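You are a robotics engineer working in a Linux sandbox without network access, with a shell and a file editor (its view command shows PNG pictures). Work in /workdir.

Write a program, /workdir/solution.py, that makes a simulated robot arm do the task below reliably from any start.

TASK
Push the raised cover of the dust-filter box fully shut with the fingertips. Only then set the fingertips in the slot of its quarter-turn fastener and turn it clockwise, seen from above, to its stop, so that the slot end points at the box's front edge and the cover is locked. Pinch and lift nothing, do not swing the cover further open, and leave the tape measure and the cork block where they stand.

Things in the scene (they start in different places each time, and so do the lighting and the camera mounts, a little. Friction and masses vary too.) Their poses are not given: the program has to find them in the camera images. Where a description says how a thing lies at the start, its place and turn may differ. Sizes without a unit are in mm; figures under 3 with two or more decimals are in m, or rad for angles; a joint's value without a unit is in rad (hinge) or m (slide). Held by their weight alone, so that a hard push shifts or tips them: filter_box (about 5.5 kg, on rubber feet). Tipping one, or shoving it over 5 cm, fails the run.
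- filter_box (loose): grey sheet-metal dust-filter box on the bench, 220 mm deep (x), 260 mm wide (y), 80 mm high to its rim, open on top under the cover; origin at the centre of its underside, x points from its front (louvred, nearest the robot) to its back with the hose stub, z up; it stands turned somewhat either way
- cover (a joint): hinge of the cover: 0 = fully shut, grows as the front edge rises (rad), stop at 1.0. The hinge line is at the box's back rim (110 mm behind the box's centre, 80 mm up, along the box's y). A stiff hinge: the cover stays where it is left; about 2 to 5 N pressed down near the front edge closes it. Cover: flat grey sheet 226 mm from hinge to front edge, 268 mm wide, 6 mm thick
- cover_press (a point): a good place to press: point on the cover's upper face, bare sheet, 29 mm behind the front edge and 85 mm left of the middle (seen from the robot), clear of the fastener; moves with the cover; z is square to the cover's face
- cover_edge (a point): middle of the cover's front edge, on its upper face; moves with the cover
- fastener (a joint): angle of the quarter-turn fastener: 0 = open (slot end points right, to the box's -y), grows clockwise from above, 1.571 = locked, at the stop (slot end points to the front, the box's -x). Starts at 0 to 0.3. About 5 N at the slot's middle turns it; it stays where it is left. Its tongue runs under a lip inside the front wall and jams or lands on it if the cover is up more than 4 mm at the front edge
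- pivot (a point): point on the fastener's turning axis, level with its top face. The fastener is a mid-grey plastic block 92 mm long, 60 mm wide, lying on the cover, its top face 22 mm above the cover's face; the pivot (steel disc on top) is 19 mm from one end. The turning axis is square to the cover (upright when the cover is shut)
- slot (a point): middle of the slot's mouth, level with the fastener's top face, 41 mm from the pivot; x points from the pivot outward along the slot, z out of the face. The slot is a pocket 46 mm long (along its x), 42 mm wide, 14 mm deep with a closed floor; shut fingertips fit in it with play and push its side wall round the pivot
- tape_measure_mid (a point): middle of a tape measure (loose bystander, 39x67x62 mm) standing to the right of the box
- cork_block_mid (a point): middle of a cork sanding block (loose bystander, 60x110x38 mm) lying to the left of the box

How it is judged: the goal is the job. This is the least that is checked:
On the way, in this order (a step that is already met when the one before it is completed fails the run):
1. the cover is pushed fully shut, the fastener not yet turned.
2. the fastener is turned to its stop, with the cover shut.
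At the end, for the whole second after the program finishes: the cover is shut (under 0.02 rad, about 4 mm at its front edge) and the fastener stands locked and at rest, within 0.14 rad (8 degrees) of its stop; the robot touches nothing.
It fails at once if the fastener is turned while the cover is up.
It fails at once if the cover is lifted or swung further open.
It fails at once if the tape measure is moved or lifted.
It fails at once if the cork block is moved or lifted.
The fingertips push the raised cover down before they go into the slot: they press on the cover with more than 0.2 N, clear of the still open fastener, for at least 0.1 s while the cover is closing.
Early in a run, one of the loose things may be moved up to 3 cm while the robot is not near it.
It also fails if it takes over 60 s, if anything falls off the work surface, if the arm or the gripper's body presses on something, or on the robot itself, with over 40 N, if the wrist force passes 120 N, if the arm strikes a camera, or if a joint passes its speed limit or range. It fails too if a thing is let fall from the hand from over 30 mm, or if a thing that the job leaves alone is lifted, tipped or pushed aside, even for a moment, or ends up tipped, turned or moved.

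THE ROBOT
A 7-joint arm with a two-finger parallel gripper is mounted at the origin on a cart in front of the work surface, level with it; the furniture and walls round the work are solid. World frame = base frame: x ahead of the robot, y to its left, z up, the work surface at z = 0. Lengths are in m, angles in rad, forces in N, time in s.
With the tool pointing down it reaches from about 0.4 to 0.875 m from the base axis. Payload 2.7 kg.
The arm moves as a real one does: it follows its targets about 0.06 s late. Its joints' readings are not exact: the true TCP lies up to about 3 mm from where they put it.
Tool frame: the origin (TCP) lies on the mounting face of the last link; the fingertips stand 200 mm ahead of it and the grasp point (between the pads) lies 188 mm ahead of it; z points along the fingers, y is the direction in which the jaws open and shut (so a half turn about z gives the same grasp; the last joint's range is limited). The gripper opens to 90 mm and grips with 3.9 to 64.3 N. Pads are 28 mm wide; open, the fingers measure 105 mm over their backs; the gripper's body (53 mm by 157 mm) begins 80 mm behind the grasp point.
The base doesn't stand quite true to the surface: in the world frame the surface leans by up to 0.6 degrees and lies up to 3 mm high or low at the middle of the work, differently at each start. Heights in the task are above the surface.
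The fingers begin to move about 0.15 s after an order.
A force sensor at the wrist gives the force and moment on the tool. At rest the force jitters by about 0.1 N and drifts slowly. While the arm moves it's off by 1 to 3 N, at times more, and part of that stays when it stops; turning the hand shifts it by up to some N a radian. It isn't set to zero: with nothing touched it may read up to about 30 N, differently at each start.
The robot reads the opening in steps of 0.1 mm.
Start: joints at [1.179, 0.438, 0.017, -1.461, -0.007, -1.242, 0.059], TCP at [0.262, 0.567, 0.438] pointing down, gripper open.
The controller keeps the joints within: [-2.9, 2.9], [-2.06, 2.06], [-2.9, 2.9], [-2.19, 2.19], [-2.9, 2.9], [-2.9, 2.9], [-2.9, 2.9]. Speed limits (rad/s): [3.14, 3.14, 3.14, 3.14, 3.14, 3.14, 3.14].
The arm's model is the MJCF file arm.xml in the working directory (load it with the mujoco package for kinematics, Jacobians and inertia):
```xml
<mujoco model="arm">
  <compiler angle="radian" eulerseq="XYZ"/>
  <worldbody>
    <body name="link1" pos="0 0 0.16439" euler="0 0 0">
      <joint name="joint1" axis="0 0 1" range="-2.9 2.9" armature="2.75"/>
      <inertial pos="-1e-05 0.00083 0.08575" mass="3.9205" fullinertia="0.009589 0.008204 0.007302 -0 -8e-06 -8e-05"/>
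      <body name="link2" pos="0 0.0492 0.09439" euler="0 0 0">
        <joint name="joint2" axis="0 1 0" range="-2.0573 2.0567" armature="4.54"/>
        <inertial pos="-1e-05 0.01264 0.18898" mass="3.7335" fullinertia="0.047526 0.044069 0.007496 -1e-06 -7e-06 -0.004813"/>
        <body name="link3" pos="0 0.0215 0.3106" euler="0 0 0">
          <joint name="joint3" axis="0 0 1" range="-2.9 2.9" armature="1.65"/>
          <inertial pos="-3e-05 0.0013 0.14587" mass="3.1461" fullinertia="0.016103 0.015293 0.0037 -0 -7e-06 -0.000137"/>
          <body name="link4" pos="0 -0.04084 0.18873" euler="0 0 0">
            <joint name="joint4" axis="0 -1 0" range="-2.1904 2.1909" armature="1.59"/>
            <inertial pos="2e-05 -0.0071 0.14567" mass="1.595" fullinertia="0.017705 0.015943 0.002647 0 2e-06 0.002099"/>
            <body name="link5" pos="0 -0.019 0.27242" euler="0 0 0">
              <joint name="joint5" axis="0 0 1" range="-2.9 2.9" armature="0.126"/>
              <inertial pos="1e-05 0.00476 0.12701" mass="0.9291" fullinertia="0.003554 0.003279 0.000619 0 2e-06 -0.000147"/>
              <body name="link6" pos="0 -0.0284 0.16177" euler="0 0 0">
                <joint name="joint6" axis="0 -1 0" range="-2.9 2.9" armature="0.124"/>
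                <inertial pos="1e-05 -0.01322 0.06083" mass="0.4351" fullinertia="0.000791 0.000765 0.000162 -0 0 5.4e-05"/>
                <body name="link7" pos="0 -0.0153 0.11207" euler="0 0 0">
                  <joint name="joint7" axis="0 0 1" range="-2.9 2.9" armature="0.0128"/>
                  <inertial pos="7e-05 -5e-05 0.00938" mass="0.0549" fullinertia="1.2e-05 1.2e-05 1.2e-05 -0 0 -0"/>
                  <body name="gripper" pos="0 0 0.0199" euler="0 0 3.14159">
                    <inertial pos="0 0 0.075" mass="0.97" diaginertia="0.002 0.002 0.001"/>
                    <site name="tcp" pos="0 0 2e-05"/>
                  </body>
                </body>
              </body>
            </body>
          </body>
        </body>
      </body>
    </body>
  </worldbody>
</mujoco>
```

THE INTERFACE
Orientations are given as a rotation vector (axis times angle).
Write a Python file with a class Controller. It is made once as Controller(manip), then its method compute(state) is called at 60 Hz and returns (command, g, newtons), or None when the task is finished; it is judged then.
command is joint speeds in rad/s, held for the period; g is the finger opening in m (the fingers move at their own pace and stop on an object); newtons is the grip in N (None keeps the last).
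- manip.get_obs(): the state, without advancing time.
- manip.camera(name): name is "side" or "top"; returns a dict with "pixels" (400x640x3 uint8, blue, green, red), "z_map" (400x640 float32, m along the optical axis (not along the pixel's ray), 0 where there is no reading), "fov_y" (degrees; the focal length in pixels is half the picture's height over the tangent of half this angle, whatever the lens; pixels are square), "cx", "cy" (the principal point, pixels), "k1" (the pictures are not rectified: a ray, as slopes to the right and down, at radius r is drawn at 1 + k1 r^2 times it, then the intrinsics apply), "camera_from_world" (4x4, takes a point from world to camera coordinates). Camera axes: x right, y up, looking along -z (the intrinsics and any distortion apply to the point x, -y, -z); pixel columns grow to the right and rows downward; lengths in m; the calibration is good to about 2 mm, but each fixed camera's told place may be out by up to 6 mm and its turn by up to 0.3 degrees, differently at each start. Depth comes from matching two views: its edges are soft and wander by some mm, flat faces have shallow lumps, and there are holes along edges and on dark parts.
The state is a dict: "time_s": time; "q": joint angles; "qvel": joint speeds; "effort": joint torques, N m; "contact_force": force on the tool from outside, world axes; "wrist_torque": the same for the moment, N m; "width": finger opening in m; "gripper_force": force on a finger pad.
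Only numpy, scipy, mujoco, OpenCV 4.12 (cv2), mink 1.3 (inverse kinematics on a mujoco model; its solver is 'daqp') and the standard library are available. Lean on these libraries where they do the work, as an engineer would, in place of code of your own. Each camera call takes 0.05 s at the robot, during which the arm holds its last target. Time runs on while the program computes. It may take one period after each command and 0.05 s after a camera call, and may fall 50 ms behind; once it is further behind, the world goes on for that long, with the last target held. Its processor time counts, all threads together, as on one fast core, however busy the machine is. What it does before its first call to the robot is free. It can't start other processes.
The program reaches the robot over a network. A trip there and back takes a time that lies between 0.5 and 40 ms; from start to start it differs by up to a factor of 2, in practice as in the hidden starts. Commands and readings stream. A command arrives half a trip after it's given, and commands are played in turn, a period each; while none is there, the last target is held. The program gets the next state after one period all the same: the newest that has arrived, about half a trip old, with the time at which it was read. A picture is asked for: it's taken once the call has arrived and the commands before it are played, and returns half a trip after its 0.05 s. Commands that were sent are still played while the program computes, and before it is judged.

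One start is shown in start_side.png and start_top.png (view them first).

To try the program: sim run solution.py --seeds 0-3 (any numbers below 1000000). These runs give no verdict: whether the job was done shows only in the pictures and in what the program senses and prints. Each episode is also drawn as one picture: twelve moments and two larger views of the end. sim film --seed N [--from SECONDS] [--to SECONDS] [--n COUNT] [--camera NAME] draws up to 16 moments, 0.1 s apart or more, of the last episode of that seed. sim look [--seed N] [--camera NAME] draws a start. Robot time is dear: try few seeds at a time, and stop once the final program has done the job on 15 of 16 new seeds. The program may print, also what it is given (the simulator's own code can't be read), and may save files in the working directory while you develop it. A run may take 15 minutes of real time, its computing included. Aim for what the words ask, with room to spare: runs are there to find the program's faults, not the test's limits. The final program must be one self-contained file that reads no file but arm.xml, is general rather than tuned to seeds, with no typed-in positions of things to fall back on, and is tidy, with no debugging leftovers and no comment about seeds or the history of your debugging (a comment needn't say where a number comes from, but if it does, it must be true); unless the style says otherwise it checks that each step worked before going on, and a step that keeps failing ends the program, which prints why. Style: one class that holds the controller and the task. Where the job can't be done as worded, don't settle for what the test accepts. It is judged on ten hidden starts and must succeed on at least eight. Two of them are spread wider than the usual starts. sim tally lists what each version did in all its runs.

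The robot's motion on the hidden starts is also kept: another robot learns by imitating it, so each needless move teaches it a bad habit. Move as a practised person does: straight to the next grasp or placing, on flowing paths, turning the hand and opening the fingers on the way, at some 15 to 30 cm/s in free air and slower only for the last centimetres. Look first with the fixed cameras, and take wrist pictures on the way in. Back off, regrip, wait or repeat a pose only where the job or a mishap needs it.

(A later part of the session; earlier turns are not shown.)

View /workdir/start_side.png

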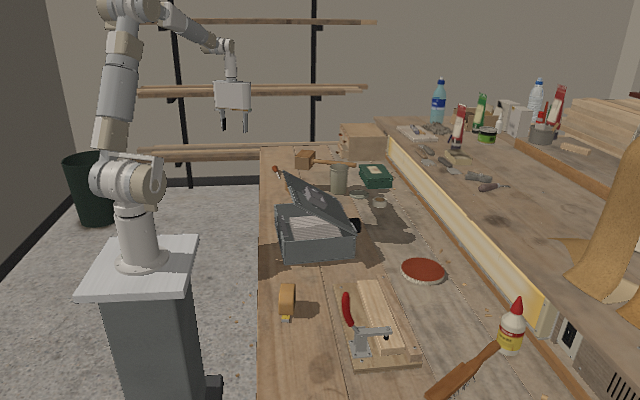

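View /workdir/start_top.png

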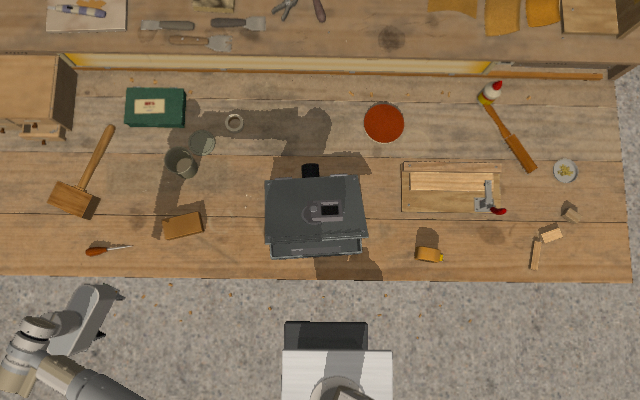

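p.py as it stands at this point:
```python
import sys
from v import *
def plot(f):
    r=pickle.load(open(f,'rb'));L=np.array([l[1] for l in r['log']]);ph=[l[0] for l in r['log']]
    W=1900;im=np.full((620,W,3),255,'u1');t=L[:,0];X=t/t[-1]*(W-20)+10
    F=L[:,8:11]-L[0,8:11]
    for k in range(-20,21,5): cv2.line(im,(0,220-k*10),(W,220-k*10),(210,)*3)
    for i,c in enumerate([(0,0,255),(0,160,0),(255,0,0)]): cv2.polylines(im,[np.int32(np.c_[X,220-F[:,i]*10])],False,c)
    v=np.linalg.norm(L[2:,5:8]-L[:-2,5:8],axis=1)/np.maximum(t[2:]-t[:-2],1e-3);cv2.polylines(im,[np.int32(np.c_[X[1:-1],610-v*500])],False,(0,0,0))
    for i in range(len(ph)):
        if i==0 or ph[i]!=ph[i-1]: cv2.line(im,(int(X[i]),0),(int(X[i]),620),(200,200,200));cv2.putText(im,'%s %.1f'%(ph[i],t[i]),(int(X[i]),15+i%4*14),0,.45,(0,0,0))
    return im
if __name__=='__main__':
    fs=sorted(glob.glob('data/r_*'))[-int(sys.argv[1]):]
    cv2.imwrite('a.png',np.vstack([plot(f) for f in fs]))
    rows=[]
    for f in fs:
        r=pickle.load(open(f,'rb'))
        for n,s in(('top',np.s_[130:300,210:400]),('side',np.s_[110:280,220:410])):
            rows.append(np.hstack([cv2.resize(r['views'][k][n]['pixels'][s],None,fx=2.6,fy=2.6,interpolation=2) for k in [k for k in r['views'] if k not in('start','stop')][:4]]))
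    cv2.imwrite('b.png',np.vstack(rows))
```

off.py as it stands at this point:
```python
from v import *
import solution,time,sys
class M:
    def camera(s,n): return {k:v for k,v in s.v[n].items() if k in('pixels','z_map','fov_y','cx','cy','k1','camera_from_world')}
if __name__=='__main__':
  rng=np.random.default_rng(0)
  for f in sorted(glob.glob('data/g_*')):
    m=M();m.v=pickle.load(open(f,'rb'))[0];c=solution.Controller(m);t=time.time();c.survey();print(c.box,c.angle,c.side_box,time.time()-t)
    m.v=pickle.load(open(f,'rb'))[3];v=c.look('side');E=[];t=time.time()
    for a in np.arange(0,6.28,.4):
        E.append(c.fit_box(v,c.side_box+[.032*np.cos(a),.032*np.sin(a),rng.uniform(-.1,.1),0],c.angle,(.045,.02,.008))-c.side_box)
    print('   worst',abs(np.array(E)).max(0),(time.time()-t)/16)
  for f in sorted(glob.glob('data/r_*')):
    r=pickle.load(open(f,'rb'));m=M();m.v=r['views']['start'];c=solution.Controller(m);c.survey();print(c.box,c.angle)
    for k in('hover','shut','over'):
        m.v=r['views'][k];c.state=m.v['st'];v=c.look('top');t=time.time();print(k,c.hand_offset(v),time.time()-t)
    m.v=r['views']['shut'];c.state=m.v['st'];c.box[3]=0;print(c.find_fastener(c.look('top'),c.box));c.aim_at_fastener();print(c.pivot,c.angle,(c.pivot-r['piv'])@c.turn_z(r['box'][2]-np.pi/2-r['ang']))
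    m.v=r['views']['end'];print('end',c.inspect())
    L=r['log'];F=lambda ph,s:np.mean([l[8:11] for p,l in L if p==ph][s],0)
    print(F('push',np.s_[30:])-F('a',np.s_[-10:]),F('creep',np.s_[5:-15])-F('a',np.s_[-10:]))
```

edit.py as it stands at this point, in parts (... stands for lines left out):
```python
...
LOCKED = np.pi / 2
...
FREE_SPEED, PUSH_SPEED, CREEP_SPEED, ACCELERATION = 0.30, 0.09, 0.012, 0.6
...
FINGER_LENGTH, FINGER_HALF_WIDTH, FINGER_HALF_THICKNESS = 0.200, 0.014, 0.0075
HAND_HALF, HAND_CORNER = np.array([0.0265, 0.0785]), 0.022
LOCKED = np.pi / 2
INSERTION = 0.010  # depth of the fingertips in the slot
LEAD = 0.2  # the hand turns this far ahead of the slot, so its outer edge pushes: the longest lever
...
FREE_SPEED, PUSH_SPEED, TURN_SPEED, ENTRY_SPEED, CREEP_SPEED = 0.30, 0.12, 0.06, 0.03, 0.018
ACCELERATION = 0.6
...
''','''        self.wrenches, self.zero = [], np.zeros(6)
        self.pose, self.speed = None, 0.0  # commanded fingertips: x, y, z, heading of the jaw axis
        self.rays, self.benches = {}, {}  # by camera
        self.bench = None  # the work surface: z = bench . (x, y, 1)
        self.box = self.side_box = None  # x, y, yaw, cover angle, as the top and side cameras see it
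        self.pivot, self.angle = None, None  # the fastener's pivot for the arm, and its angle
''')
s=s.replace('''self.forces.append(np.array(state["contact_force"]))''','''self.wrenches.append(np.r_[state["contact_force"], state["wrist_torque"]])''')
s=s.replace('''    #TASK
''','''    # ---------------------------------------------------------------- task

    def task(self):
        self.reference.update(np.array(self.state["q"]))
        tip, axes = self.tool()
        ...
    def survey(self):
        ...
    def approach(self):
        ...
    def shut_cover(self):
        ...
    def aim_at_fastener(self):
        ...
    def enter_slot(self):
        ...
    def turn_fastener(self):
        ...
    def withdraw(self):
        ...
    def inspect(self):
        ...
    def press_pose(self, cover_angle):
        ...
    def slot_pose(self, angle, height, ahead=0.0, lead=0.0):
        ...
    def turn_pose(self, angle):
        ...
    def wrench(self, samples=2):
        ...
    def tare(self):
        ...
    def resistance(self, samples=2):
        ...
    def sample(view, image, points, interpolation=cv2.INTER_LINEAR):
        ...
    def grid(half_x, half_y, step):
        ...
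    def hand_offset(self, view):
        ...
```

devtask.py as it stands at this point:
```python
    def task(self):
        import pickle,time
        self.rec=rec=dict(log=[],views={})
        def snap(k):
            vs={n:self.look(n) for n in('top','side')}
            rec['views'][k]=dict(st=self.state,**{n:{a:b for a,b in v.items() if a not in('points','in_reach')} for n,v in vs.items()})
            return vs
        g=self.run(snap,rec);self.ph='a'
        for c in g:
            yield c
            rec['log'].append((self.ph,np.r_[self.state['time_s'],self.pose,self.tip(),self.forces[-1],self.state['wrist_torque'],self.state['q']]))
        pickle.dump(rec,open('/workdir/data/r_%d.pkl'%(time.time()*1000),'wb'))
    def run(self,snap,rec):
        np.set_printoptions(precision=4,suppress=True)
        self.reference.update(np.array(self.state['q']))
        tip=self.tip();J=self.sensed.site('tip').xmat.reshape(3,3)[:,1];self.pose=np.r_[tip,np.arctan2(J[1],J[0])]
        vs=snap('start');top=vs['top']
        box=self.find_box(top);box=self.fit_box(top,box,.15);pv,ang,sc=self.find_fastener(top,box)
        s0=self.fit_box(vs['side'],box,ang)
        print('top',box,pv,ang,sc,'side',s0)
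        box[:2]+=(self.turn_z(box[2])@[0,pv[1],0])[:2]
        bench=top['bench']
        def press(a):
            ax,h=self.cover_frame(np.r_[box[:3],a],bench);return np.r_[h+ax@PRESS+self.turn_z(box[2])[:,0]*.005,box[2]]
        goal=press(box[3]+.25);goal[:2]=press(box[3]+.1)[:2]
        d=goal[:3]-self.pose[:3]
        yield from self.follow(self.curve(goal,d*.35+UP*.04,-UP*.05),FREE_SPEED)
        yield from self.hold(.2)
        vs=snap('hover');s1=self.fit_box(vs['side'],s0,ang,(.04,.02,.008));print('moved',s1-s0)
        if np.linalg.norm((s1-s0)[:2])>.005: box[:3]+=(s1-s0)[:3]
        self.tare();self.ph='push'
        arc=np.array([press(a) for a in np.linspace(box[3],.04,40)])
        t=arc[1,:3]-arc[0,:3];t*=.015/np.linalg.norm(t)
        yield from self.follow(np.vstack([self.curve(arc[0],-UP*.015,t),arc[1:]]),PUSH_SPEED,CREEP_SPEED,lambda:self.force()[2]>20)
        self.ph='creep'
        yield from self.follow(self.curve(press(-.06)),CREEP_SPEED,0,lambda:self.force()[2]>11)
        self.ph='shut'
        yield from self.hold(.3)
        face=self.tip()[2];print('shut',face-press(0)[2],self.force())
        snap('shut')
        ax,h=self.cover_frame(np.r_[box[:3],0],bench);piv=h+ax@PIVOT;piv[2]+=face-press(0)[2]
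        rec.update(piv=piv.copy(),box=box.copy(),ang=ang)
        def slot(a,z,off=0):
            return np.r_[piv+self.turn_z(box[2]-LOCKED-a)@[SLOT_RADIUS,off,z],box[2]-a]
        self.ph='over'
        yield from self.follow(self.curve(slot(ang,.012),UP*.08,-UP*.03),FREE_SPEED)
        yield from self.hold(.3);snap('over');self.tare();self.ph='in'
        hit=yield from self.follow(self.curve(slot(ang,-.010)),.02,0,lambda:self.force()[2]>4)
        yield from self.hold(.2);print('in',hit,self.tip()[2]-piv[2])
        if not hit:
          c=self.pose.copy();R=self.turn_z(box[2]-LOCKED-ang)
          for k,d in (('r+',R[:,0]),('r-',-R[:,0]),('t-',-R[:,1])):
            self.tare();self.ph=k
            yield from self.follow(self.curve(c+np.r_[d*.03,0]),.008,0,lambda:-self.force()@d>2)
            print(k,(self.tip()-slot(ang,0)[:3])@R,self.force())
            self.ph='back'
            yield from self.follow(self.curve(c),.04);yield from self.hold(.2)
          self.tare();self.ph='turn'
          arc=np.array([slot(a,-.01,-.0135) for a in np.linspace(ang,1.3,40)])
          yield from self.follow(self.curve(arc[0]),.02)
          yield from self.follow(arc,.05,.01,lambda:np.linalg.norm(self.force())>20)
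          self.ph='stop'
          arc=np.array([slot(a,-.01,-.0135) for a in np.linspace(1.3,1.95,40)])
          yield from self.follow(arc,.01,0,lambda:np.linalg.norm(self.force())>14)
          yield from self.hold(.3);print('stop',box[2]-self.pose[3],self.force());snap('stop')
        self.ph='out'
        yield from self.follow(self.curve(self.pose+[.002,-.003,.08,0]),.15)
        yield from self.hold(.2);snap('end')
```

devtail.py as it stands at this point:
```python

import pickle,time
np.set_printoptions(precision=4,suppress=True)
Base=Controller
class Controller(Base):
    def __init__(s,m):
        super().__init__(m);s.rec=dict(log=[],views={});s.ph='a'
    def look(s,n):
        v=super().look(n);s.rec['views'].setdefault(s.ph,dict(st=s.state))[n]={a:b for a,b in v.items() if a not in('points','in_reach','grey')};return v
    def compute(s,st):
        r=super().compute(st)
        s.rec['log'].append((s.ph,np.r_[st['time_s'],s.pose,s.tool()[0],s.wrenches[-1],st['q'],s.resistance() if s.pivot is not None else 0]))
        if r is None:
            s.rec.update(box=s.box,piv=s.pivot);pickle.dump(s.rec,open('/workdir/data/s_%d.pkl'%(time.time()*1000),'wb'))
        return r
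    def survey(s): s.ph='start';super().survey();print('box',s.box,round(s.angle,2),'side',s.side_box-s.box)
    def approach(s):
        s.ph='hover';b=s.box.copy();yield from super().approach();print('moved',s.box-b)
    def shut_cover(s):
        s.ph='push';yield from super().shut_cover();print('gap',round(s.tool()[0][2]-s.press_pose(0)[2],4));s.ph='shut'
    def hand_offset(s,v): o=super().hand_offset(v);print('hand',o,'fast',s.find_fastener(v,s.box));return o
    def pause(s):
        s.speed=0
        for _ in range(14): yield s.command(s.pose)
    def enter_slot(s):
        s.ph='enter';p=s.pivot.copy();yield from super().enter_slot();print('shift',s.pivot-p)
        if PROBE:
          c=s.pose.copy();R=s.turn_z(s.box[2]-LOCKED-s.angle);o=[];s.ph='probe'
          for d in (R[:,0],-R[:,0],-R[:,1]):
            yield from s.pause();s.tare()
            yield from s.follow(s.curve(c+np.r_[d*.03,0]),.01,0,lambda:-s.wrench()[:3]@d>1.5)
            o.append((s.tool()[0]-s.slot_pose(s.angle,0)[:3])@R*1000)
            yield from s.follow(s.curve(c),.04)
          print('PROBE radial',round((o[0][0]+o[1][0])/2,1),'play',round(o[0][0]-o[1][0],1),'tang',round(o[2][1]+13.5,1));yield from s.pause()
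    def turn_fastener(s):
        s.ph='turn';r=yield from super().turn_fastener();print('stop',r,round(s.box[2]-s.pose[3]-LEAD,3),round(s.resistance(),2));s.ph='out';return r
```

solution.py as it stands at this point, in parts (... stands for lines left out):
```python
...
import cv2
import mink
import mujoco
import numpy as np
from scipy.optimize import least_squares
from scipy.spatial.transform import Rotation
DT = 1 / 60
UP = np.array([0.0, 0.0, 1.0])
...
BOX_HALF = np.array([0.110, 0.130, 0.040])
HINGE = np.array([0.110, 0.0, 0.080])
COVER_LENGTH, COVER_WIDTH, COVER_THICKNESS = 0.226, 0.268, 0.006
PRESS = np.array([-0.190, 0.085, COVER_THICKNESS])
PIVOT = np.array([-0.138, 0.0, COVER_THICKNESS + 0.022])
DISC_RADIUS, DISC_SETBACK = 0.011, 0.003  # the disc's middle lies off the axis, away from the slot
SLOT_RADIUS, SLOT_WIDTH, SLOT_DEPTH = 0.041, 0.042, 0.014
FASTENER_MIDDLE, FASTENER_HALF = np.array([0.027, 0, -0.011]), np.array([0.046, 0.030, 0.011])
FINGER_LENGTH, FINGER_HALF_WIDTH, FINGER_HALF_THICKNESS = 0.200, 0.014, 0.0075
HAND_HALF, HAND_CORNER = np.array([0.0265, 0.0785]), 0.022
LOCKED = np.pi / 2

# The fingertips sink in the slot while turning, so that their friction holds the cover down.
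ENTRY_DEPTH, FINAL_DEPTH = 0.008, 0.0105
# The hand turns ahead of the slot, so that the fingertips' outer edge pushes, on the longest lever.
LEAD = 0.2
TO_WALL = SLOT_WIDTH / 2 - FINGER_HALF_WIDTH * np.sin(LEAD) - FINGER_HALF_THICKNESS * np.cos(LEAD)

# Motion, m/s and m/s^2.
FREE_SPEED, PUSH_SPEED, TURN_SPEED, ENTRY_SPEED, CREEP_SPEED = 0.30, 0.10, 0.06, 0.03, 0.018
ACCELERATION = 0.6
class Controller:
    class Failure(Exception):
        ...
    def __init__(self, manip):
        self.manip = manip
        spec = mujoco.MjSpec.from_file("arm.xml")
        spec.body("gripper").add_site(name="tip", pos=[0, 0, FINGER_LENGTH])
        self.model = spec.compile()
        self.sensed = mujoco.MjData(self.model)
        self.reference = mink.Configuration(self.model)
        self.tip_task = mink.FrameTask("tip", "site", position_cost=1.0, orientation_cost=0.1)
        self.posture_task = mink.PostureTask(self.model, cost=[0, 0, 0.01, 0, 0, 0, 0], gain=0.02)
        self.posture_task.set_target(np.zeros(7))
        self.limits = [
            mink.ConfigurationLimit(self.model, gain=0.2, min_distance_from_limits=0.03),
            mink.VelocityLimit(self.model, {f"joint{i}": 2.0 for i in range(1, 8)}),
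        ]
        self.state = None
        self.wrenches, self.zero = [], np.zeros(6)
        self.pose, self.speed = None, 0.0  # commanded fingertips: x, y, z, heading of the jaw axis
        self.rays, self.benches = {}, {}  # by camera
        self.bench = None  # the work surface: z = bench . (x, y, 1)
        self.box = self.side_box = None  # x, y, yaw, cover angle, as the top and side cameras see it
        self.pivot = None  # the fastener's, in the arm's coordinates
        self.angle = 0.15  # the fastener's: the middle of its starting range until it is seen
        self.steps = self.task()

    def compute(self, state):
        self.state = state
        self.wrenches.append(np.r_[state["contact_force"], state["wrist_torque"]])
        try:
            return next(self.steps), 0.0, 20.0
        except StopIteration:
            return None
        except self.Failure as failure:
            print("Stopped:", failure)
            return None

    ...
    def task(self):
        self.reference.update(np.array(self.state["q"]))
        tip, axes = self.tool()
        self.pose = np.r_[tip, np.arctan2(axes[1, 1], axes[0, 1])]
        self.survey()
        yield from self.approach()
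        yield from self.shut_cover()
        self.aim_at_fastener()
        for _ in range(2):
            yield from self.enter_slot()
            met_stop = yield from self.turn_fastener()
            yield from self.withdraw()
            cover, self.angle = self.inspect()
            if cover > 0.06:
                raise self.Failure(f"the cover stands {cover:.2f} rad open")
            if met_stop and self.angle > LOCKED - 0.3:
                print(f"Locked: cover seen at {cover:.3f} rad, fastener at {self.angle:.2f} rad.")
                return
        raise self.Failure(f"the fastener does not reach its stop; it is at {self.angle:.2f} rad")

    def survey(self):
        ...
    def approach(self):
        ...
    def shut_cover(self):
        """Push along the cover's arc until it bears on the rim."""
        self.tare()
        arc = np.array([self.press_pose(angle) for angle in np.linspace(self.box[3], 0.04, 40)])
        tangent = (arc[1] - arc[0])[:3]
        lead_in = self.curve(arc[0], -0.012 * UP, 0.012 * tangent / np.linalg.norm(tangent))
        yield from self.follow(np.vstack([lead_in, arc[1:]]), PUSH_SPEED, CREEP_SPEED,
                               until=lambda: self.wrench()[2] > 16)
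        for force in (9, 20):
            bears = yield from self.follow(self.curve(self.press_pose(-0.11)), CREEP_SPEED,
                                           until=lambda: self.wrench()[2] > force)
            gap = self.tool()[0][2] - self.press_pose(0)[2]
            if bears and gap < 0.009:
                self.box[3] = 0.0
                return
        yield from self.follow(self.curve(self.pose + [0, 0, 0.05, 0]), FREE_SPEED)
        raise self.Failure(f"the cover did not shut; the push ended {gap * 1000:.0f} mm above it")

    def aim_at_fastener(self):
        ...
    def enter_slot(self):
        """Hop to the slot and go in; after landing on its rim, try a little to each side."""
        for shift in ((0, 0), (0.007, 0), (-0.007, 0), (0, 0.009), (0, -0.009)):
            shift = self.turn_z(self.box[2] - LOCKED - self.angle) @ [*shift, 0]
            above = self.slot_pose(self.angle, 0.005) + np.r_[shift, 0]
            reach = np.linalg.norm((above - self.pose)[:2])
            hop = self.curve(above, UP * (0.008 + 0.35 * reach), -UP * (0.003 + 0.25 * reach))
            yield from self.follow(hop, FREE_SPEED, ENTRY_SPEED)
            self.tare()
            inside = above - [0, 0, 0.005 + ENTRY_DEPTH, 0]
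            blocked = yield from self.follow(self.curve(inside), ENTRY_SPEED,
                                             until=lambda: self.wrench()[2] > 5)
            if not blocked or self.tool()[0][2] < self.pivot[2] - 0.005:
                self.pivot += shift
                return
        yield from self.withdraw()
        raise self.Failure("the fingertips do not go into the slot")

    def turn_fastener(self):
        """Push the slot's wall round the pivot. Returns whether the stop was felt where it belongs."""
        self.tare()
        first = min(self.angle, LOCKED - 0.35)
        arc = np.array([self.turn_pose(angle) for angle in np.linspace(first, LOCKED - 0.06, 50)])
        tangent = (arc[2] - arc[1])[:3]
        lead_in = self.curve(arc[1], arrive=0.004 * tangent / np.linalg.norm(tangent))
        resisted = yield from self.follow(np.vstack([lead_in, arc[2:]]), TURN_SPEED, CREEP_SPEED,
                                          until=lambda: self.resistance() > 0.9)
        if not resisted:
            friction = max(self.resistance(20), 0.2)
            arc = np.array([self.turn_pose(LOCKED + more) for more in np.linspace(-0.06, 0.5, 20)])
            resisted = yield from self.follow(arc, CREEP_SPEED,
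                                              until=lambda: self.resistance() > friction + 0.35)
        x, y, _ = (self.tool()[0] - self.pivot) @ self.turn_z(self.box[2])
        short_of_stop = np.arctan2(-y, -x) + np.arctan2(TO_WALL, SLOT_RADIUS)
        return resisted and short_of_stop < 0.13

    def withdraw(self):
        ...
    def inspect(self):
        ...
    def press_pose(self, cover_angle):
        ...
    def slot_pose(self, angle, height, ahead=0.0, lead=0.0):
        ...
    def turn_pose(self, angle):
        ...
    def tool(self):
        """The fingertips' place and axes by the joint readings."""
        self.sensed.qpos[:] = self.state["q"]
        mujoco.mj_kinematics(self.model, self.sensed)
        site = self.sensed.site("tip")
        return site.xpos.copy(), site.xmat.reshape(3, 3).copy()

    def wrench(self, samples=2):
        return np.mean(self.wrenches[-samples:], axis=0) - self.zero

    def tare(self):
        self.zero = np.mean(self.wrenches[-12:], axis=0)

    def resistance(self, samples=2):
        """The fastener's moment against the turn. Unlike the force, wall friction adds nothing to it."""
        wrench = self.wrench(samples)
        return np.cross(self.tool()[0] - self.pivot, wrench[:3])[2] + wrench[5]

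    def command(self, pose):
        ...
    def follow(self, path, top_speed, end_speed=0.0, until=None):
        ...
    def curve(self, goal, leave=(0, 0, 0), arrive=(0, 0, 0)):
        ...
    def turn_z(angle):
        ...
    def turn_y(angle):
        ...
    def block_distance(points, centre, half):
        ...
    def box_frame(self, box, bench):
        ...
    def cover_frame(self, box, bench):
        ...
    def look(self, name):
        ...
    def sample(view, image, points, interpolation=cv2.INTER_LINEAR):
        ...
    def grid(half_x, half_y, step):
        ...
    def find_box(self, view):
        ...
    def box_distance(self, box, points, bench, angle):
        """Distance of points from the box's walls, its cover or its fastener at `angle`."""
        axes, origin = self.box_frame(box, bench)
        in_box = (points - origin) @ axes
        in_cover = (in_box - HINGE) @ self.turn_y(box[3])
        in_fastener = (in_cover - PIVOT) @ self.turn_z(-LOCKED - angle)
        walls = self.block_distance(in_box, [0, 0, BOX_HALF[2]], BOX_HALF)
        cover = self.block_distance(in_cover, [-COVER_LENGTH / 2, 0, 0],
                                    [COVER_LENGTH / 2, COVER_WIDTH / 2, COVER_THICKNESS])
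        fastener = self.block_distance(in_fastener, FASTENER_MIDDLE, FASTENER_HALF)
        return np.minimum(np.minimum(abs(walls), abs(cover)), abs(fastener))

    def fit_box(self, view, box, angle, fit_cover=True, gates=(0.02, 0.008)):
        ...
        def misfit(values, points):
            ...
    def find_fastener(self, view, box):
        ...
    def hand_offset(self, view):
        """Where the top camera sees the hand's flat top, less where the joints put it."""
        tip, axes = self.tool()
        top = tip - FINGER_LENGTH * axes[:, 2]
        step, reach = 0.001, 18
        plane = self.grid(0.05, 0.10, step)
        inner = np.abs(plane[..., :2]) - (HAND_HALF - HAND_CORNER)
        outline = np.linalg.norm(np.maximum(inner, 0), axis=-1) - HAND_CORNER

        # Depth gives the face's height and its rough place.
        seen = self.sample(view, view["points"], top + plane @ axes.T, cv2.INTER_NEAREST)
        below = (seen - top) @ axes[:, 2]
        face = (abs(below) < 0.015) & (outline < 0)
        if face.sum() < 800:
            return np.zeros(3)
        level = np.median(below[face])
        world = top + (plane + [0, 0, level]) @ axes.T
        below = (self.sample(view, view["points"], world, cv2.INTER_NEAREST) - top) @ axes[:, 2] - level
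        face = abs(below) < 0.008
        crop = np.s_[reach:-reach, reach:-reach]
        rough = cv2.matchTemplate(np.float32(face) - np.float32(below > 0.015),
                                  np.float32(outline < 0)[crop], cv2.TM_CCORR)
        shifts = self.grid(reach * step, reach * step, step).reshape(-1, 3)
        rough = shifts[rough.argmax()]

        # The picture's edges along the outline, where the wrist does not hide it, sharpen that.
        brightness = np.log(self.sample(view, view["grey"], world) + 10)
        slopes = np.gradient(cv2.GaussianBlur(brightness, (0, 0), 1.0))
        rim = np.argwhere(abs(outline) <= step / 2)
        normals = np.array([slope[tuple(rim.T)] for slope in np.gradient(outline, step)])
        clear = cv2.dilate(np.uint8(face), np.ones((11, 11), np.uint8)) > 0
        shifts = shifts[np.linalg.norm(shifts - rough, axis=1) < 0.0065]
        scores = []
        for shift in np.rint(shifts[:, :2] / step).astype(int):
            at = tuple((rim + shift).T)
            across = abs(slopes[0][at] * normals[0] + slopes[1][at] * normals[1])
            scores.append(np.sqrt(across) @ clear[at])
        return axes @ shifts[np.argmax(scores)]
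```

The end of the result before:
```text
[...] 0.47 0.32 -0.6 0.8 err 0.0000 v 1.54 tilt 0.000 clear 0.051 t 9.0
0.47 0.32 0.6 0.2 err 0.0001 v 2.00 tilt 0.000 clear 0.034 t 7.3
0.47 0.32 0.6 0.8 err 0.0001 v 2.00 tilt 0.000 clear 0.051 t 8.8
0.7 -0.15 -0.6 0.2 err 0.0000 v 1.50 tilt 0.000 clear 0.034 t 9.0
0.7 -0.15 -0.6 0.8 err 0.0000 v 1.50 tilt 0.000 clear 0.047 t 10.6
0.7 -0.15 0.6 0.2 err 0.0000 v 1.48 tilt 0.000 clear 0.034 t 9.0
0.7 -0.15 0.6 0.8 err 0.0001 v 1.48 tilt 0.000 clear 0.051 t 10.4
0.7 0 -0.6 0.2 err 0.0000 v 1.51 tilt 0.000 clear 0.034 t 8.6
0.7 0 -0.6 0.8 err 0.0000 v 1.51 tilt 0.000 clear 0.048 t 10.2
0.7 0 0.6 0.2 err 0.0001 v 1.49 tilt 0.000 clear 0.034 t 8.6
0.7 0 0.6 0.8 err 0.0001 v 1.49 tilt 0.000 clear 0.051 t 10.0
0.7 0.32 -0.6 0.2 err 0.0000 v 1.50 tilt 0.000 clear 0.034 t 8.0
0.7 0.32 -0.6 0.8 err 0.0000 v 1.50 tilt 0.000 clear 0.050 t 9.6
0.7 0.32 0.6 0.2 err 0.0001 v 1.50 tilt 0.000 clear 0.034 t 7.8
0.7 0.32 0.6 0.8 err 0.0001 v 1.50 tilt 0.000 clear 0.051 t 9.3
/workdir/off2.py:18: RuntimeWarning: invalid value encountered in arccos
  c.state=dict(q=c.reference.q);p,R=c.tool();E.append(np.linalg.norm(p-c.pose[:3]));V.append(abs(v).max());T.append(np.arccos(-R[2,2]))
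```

```bash
cd /workdir; python - <<'E'
s=open('solution.py').read()
a='''[-COVER_LENGTH / 2, 0, 0],
                                    [COVER_LENGTH / 2, COVER_WIDTH / 2, COVER_THICKNESS])'''
assert a in s
s=s.replace(a,'''[-COVER_LENGTH / 2, 0, COVER_THICKNESS],
                                    [COVER_LENGTH / 2, COVER_WIDTH / 2, 0])''').replace("abs(walls), abs(cover))","abs(walls), cover)").replace("walls, its cover or its","walls, its cover's face or its")
open('solution.py','w').write(s)
E
OMP_NUM_THREADS=1 python off2.py 2>&1 | head -18; (cat solution.py; echo PROBE=0; cat devtail.py) > dev.py; sim run dev.py --seeds 10-17
```

```text
/workdir/off2.py:18: RuntimeWarning: invalid value encountered in arccos
  c.state=dict(q=c.reference.q);p,R=c.tool();E.append(np.linalg.norm(p-c.pose[:3]));V.append(abs(v).max());T.append(np.arccos(-R[2,2]))
[0.5217 0.2118 0.214  0.3832] 0.13 [ 0.0085 -0.0119 -0.0056  0.    ]
   worst [0.0004 0.0007 0.0169 0.    ] 0.030800268054008484
    (np.float64(0.008103156116510952), np.float64(0.14000000000000004))
[0.5665 0.1696 0.2968 0.5368] 0.32 [-0.0065 -0.0016 -0.0069  0.    ]
   worst [0.0001 0.0007 0.0046 0.    ] 0.030530259013175964
    (np.float64(0.0012473234448213194), np.float64(1.4800000000000002))
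[0.5779 0.0339 0.2471 0.3232] 0.16 [ 0.0032  0.0049 -0.0009  0.    ]
   worst [0.0003 0.0002 0.003  0.    ] 0.030161216855049133
    (np.float64(0.001910537269813849), np.float64(1.5200000000000002))
[0.5217 0.2118 0.214  0.3832] 0.13 [ 0.0085 -0.0119 -0.0056  0.    ]
   worst [0.0007 0.0001 0.0128 0.    ] 0.027524590492248535
    (np.float64(0.0021691601039454844), np.float64(1.4800000000000002))
[ 0.5662  0.0219 -0.3323  0.4771] 0.15 [ 0.0054 -0.0037 -0.006   0.    ]
   worst [0.0005 0.0003 0.0059 0.    ] 0.032996028661727905
    (np.float64(0.00015877148326288938), np.float64(1.6200000000000003))
[ 0.6062  0.0389 -0.2607  0.4767] 0.27 [-0.0007  0.0036 -0.0071  0.    ]
seed 10: ran (9.82 s)
  peaks (forces smoothed over 0.04 s; joint_speed as a share of its limit): {'wrist_N': 27.56, 'joint_speed': 0.49}
  printed:
    box [ 0.5248  0.1108 -0.3583  0.4458] 0.1 side [ 0.0006  0.0053 -0.021   0.    ]
    moved [0. 0. 0. 0.]
    gap -0.0018
    hand [0.0013 0.0006 0.    ] fast (array([-0.1392,  0.0005,  0.028 ]), np.float64(0.07416619231479248))
    shift [0. 0. 0.]
    stop True 1.836 0.57
    Locked: cover seen at 0.006 rad, fastener at 1.62 rad.
seed 11: ran (9.48 s)
  peaks (forces smoothed over 0.04 s; joint_speed as a share of its limit): {'wrist_N': 16.38, 'joint_speed': 0.49}
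  printed:
    box [ 0.5925  0.0848 -0.015   0.3416] 0.31 side [ 0.0091 -0.0002 -0.025   0.    ]
    moved [0. 0. 0. 0.]
    gap -0.0043
    hand [-0.007  -0.0009 -0.    ] fast (array([-0.1389,  0.0001,  0.028 ]), np.float64(0.304532792215576))
    shift [0. 0. 0.]
    stop True 1.758 0.61
    Locked: cover seen at 0.011 rad, fastener at 1.54 rad.
seed 12: ran (9.11 s)
  peaks (forces smoothed over 0.04 s; joint_speed as a share of its limit): {'wrist_N': 14.09, 'joint_speed': 0.48}
  printed:
    box [ 0.5608  0.2506 -0.236   0.3976] 0.07 side [-0.0055  0.0012  0.0269  0.    ]
    moved [0. 0. 0. 0.]
    gap -0.0011
    hand [-0.0003  0.0032  0.    ] fast (array([-0.1392, -0.0005,  0.028 ]), np.float64(0.07369414891328346))
    shift [0. 0. 0.]
    stop True 1.709 0.88
    Locked: cover seen at 0.007 rad, fastener at 1.50 rad.
seed 13: ran (9.63 s)
  peaks (forces smoothed over 0.04 s; joint_speed as a share of its limit): {'wrist_N': 15.61, 'joint_speed': 0.48}
  printed:
    box [ 0.6114  0.0391 -0.0397  0.3169] 0.3 side [-0.0038 -0.0017  0.0024  0.    ]
    moved [0. 0. 0. 0.]
    gap -0.004
    hand [0.0031 0.0019 0.    ] fast (array([-0.1388,  0.0001,  0.028 ]), np.float64(0.2817342361007514))
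    shift [0. 0. 0.]
    stop True 1.765 0.55
    Locked: cover seen at 0.009 rad, fastener at 1.54 rad.
seed 14: ran (9.63 s)
  peaks (forces smoothed over 0.04 s; joint_speed as a share of its limit): {'wrist_N': 22.61, 'joint_speed': 0.51}
  printed:
    box [0.5359 0.1042 0.6715 0.4887] 0.2 side [-0.0012 -0.0101  0.0018  0.    ]
    moved [0. 0. 0. 0.]
    gap -0.0017
    hand [-0.0014  0.0066  0.    ] fast (array([-0.139 , -0.0005,  0.028 ]), np.float64(0.16306461001785436))
    shift [0. 0. 0.]
    stop True 1.702 0.56
    Locked: cover seen at 0.005 rad, fastener at 1.52 rad.
seed 15: ran (10.0 s)
  peaks (forces smoothed over 0.04 s; joint_speed as a share of its limit): {'wrist_N': 16.61, 'joint_speed': 0.49}
  printed:
    box [ 0.5671  0.0652 -0.3412  0.4608] 0.07 side [ 0.0024 -0.0003 -0.0103  0.    ]
    moved [0. 0. 0. 0.]
    gap -0.0033
    hand [-0.0003  0.0022  0.    ] fast (array([-0.1397,  0.    ,  0.028 ]), np.float64(0.060547476245868856))
    shift [0. 0. 0.]
    stop True 1.765 0.55
    Locked: cover seen at 0.004 rad, fastener at 1.56 rad.
seed 16: ran (9.42 s)
  peaks (forces smoothed over 0.04 s; joint_speed as a share of its limit): {'wrist_N': 18.36, 'joint_speed': 0.49}
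  printed:
    box [ 0.53    0.1797 -0.0375  0.4766] 0.04 side [ 0.0057  0.0023 -0.0144  0.    ]
    moved [0. 0. 0. 0.]
    gap -0.0001
    hand [-0.0032 -0.0049 -0.    ] fast (array([-0.1396,  0.0005,  0.028 ]), np.float64(0.026178457861095798))
    shift [0. 0. 0.]
    stop True 1.744 0.65
    Locked: cover seen at 0.006 rad, fastener at 1.48 rad.
seed 17: ran (9.61 s)
  peaks (forces smoothed over 0.04 s; joint_speed as a share of its limit): {'wrist_N': 17.14, 'joint_speed': 0.48}
  printed:
    box [ 0.6155  0.0767 -0.4456  0.3578] 0.12 side [ 0.0011 -0.0074  0.0231  0.    ]
    moved [0. 0. 0. 0.]
    gap -0.0003
    hand [-0.0054  0.0026 -0.    ] fast (array([-0.1393,  0.    ,  0.028 ]), np.float64(0.11042118463270316))
    shift [0. 0. 0.]
    stop True 1.751 0.61
    Locked: cover seen at 0.009 rad, fastener at 1.52 rad.
seed 10 drawn, picture: /workdir/pics/film_20_10.png
seed 11 drawn, picture: /workdir/pics/film_20_11.png
seed 12 drawn, picture: /workdir/pics/film_20_12.png
seed 13 drawn, picture: /workdir/pics/film_20_13.png
seed 14 drawn, picture: /workdir/pics/film_20_14.png
seed 15 drawn, picture: /workdir/pics/film_20_15.png
seed 16 drawn, picture: /workdir/pics/film_20_16.png
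seed 17 drawn, picture: /workdir/pics/film_20_17.png
8 run
```

```bash
cd /workdir; cat > p2.py <<'E'
from p import *
import solution
fs=sorted(glob.glob('data/s_*'))[-8:];ims=[]
for f in fs:
    r=pickle.load(open(f,'rb'));im=plot(f);L=np.array([l[1] for l in r['log']]);X=L[:,0]/L[-1,0]*1880+10
    k=np.array([l[0] in('turn','out') for l in r['log']]);cv2.polylines(im,[np.int32(np.c_[X[k],610-L[k,-1]*250])],False,(255,0,255));cv2.putText(im,str(r['box']),(20,60),0,.8,(0,0,0));ims.append(cv2.resize(im,None,fx=.6,fy=.7,interpolation=cv2.INTER_AREA))
    i=[l[0] for l in r['log']].index('out');x,y,_=(L[i,5:8]-r['piv'])@solution.Controller.turn_z(r['box'][2]);ph=np.array([l[0] for l in r['log']])
    P=L[ph=='push'];print(r['box'],'short',round(np.arctan2(-y,-x)+np.arctan2(solution.TO_WALL,.041),3),'depth',((L[k,7]-r['piv'][2]).min()*1000).round(1),'pushF',(P[35:70,8:11].mean(0)-P[:20,8:11].mean(0)).round(1))
cv2.imwrite('a.png',np.vstack([np.hstack(ims[i:i+2]) for i in range(0,8,2)]))
E
python p2.py
```

View /workdir/a.png

View /workdir/pics/film_20_14.png

```text
[ 0.5608  0.2506 -0.236   0.    ] short 0.077 depth -13.8 pushF [-1.1 -1.1  0.1]
[ 0.5248  0.1108 -0.3583  0.    ] short 0.047 depth -13.2 pushF [-0.4 -0.6  0.6]
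[ 0.6114  0.0391 -0.0397  0.    ] short 0.043 depth -13.7 pushF [-1.1 -0.5  0.4]
[ 0.5925  0.0848 -0.015   0.    ] short 0.01 depth -13.7 pushF [-0.4  0.   0.1]
[0.5359 0.1042 0.6715 0.    ] short -0.004 depth -13.1 pushF [-0.2 -0.2  1. ]
[ 0.6155  0.0767 -0.4456  0.    ] short 0.065 depth -13.7 pushF [ 0.3 -0.3 -0.9]
[ 0.53    0.1797 -0.0375  0.    ] short 0.028 depth -13.4 pushF [-0.2 -1.   0.5]
[ 0.5671  0.0652 -0.3412  0.    ] short 0.046 depth -13.4 pushF [-0.2 -0.3  0.9]
```

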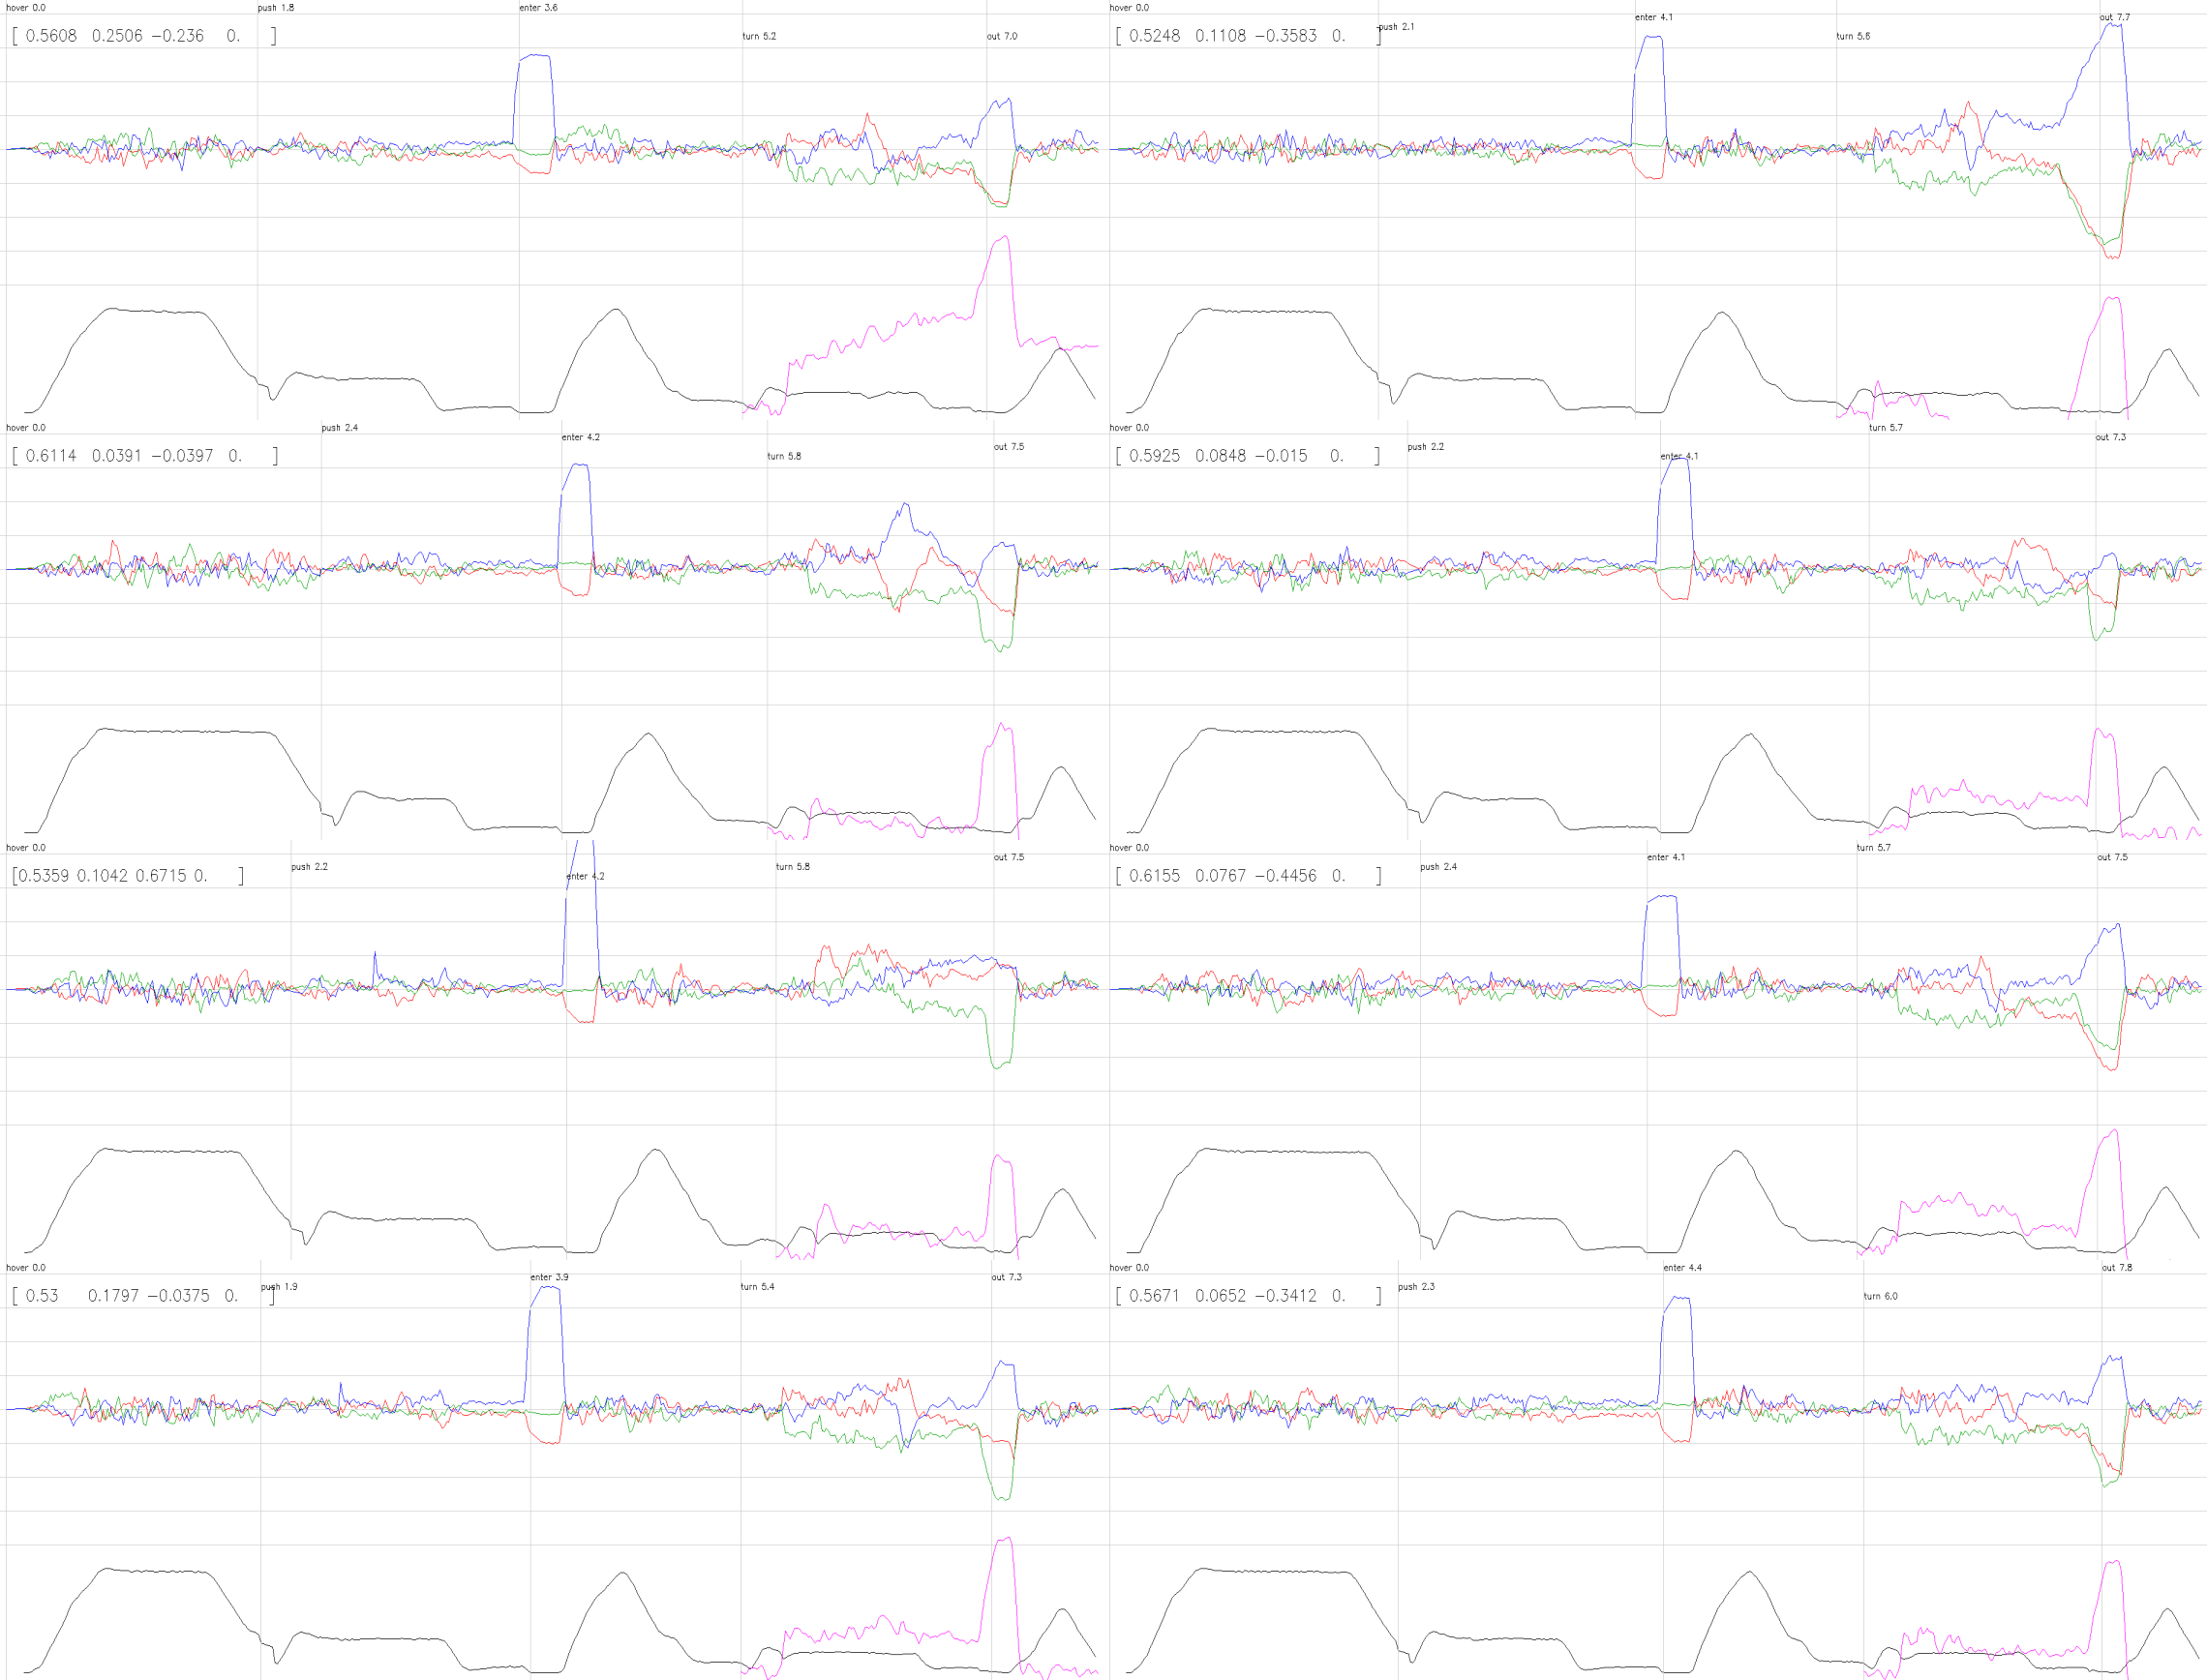

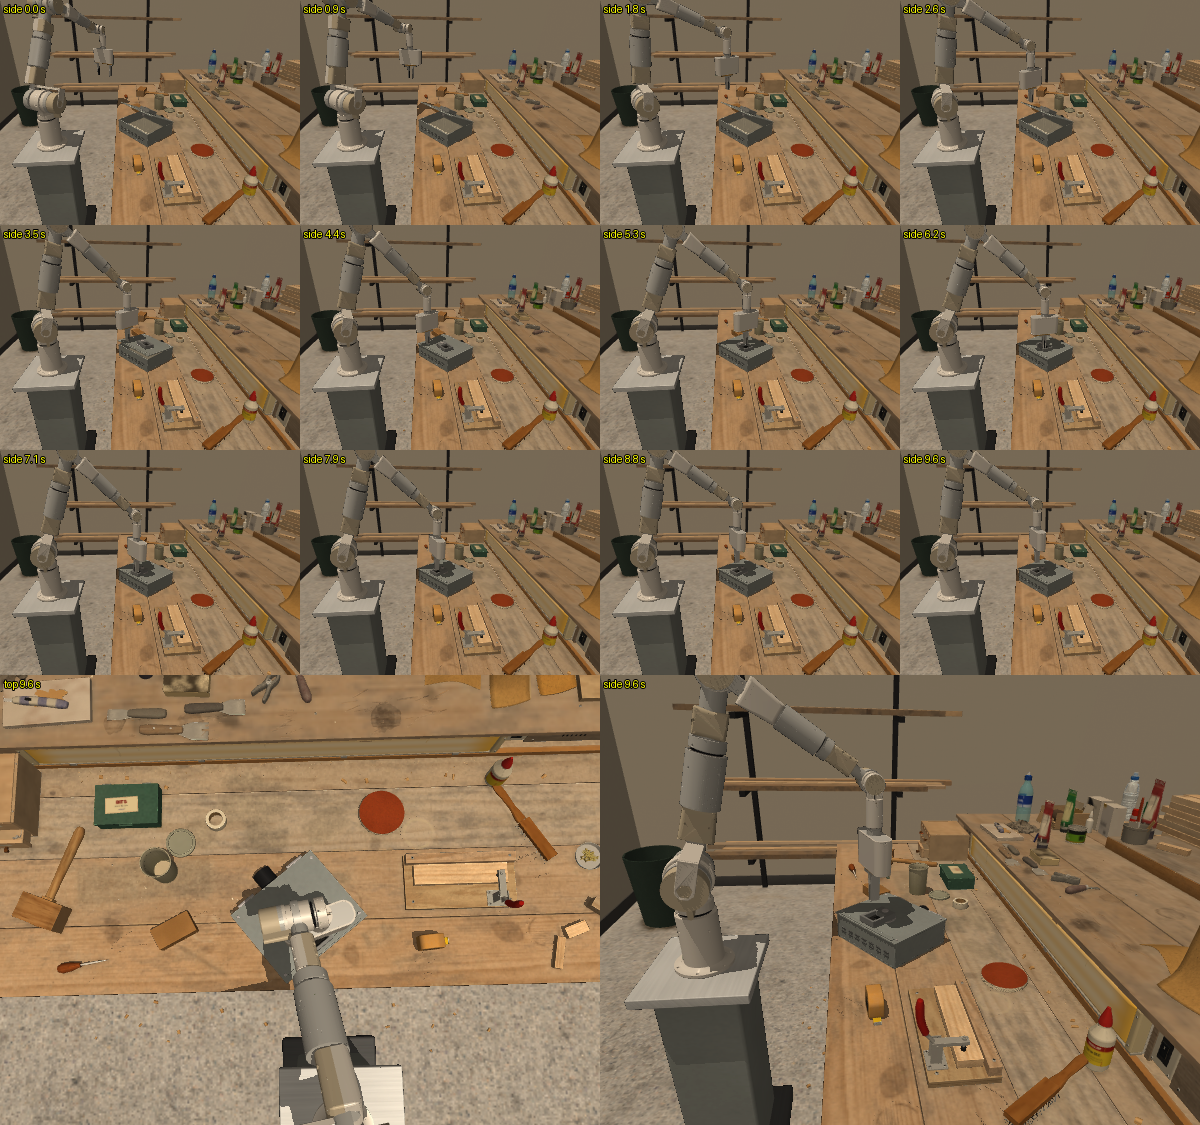

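```bash
cd /workdir; python - <<'E'
s=open('solution.py').read()
def rep(a,b):
    global s
    assert s.count(a)==1,a
    s=s.replace(a,b)
rep("0.008, 0.0105","0.0075, 0.0085")
rep("self.pivot[2] - 0.005:","self.pivot[2] - 0.004:")
rep("short_of_stop < 0.13","short_of_stop < 0.15")
rep("max(self.resistance(20), 0.2)","max(self.resistance(20), 0.15)")
rep('''        wrench = self.wrench(samples)
        return np.cross(self.tool()[0] - self.pivot, wrench[:3])[2] + wrench[5]
''','''        tip, axes = self.tool()
        pushing_edge = tip - axes @ [FINGER_HALF_WIDTH, FINGER_HALF_THICKNESS, 0]
        return np.cross(pushing_edge - self.pivot, self.force(samples))[2]
''')
rep('np.r_[state["contact_force"], state["wrist_torque"]]','np.array(state["contact_force"])')
rep("np.zeros(6)","np.zeros(3)")
s=s.replace("wrenches","forces").replace("self.wrench(","self.force(").replace("def wrench(","def force(")
open('solution.py','w').write(s)
d=open('devtail.py').read().replace("s.wrenches[-1]","s.forces[-1],st['wrist_torque']").replace("s.wrench()","s.force()")
d=d.replace("s.side_box-s.box)","s.side_box-s.box);s.fake()").replace("    def pause(s):","""    def fake(s):
        if FAKE:
            a=s.box[0]*1e4;d=np.array([.03*np.cos(a),.03*np.sin(a),.06,0]);s.box+=d;s.side_box+=d;print('fake',d)
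    def pause(s):""")
open('devtail.py','w').write(d)
E
cat > off3.py <<'E'
from off import *
rng=np.random.default_rng(0)
for f in sorted(glob.glob('data/s_*'))[-8:]:
    r=pickle.load(open(f,'rb'));m=M();m.v=r['views']['start'];c=solution.Controller(m);c.survey()
    m.v=r['views']['hover'];v=c.look('side');E=[]
    for a in np.arange(0,6.28,.4):
        E.append(c.fit_box(v,c.side_box+[.032*np.cos(a),.032*np.sin(a),rng.uniform(-.1,.1),0],c.angle,False,(.045,.02,.012,.008))-c.side_box)
    L=np.array([l[1] for l in r['log']]);ph=np.array([l[0] for l in r['log']]);P=L[ph=='push']
    lat=np.linalg.norm(P[:-6,11:13]-P[:15,11:13].mean(0),axis=1)/.2
    d=cv2.absdiff(r['views']['start']['side']['pixels'],r['views']['out']['side']['pixels']).max(2)[260:340,250:330]
    i=np.flatnonzero(ph=='out')[0];c.state=dict(q=L[i,14:21]);p,R=c.tool()
    print(c.box,'worst',abs(np.array(E)).max(0),'lateral>0.4N s',(lat>.4).sum()/60,'creep F',(P[-30:-6,8:11].mean(0)-P[:15,8:11].mean(0)).round(1),'tape px',(d>30).sum(),'edge r',np.linalg.norm((p-R@[.014,.0075,0]-r['piv'])[:2]).round(3))
E
OMP_NUM_THREADS=1 python off3.py
```

```text
[ 0.5608  0.2506 -0.236   0.3976] worst [0.0017 0.0008 0.0096 0.    ] lateral>0.4N s 1.1333333333333333 creep F [-1.1 -0.4  0.3] tape px 1 edge r 0.056
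[ 0.5248  0.1108 -0.3583  0.4458] worst [0.0011 0.0002 0.0061 0.    ] lateral>0.4N s 1.2666666666666666 creep F [-0.6  0.2  1.1] tape px 0 edge r 0.055
[ 0.6114  0.0391 -0.0397  0.3169] worst [0.0007 0.0004 0.0024 0.    ] lateral>0.4N s 1.0333333333333334 creep F [-0.9  0.1  0.2] tape px 2 edge r 0.058
[ 0.5925  0.0848 -0.015   0.3416] worst [0.0007 0.0002 0.0059 0.    ] lateral>0.4N s 1.0833333333333333 creep F [-0.9  1.   0. ] tape px 728 edge r 0.058
[0.5359 0.1042 0.6715 0.4887] worst [0.0003 0.0002 0.0067 0.    ] lateral>0.4N s 1.2666666666666666 creep F [ 0.4 -0.7  0.3] tape px 6 edge r 0.056
[ 0.6155  0.0767 -0.4456  0.3578] worst [0.0016 0.0007 0.0126 0.    ] lateral>0.4N s 0.9833333333333333 creep F [-0.6  0.2 -0.2] tape px 2 edge r 0.056
[ 0.53    0.1797 -0.0375  0.4766] worst [0.0008 0.0001 0.0041 0.    ] lateral>0.4N s 1.2333333333333334 creep F [-1.3 -0.8  0.7] tape px 1 edge r 0.057
[ 0.5671  0.0652 -0.3412  0.4608] worst [0.0001 0.0009 0.0045 0.    ] lateral>0.4N s 1.3666666666666667 creep F [-0.7  0.3  0.3] tape px 2 edge r 0.056
```

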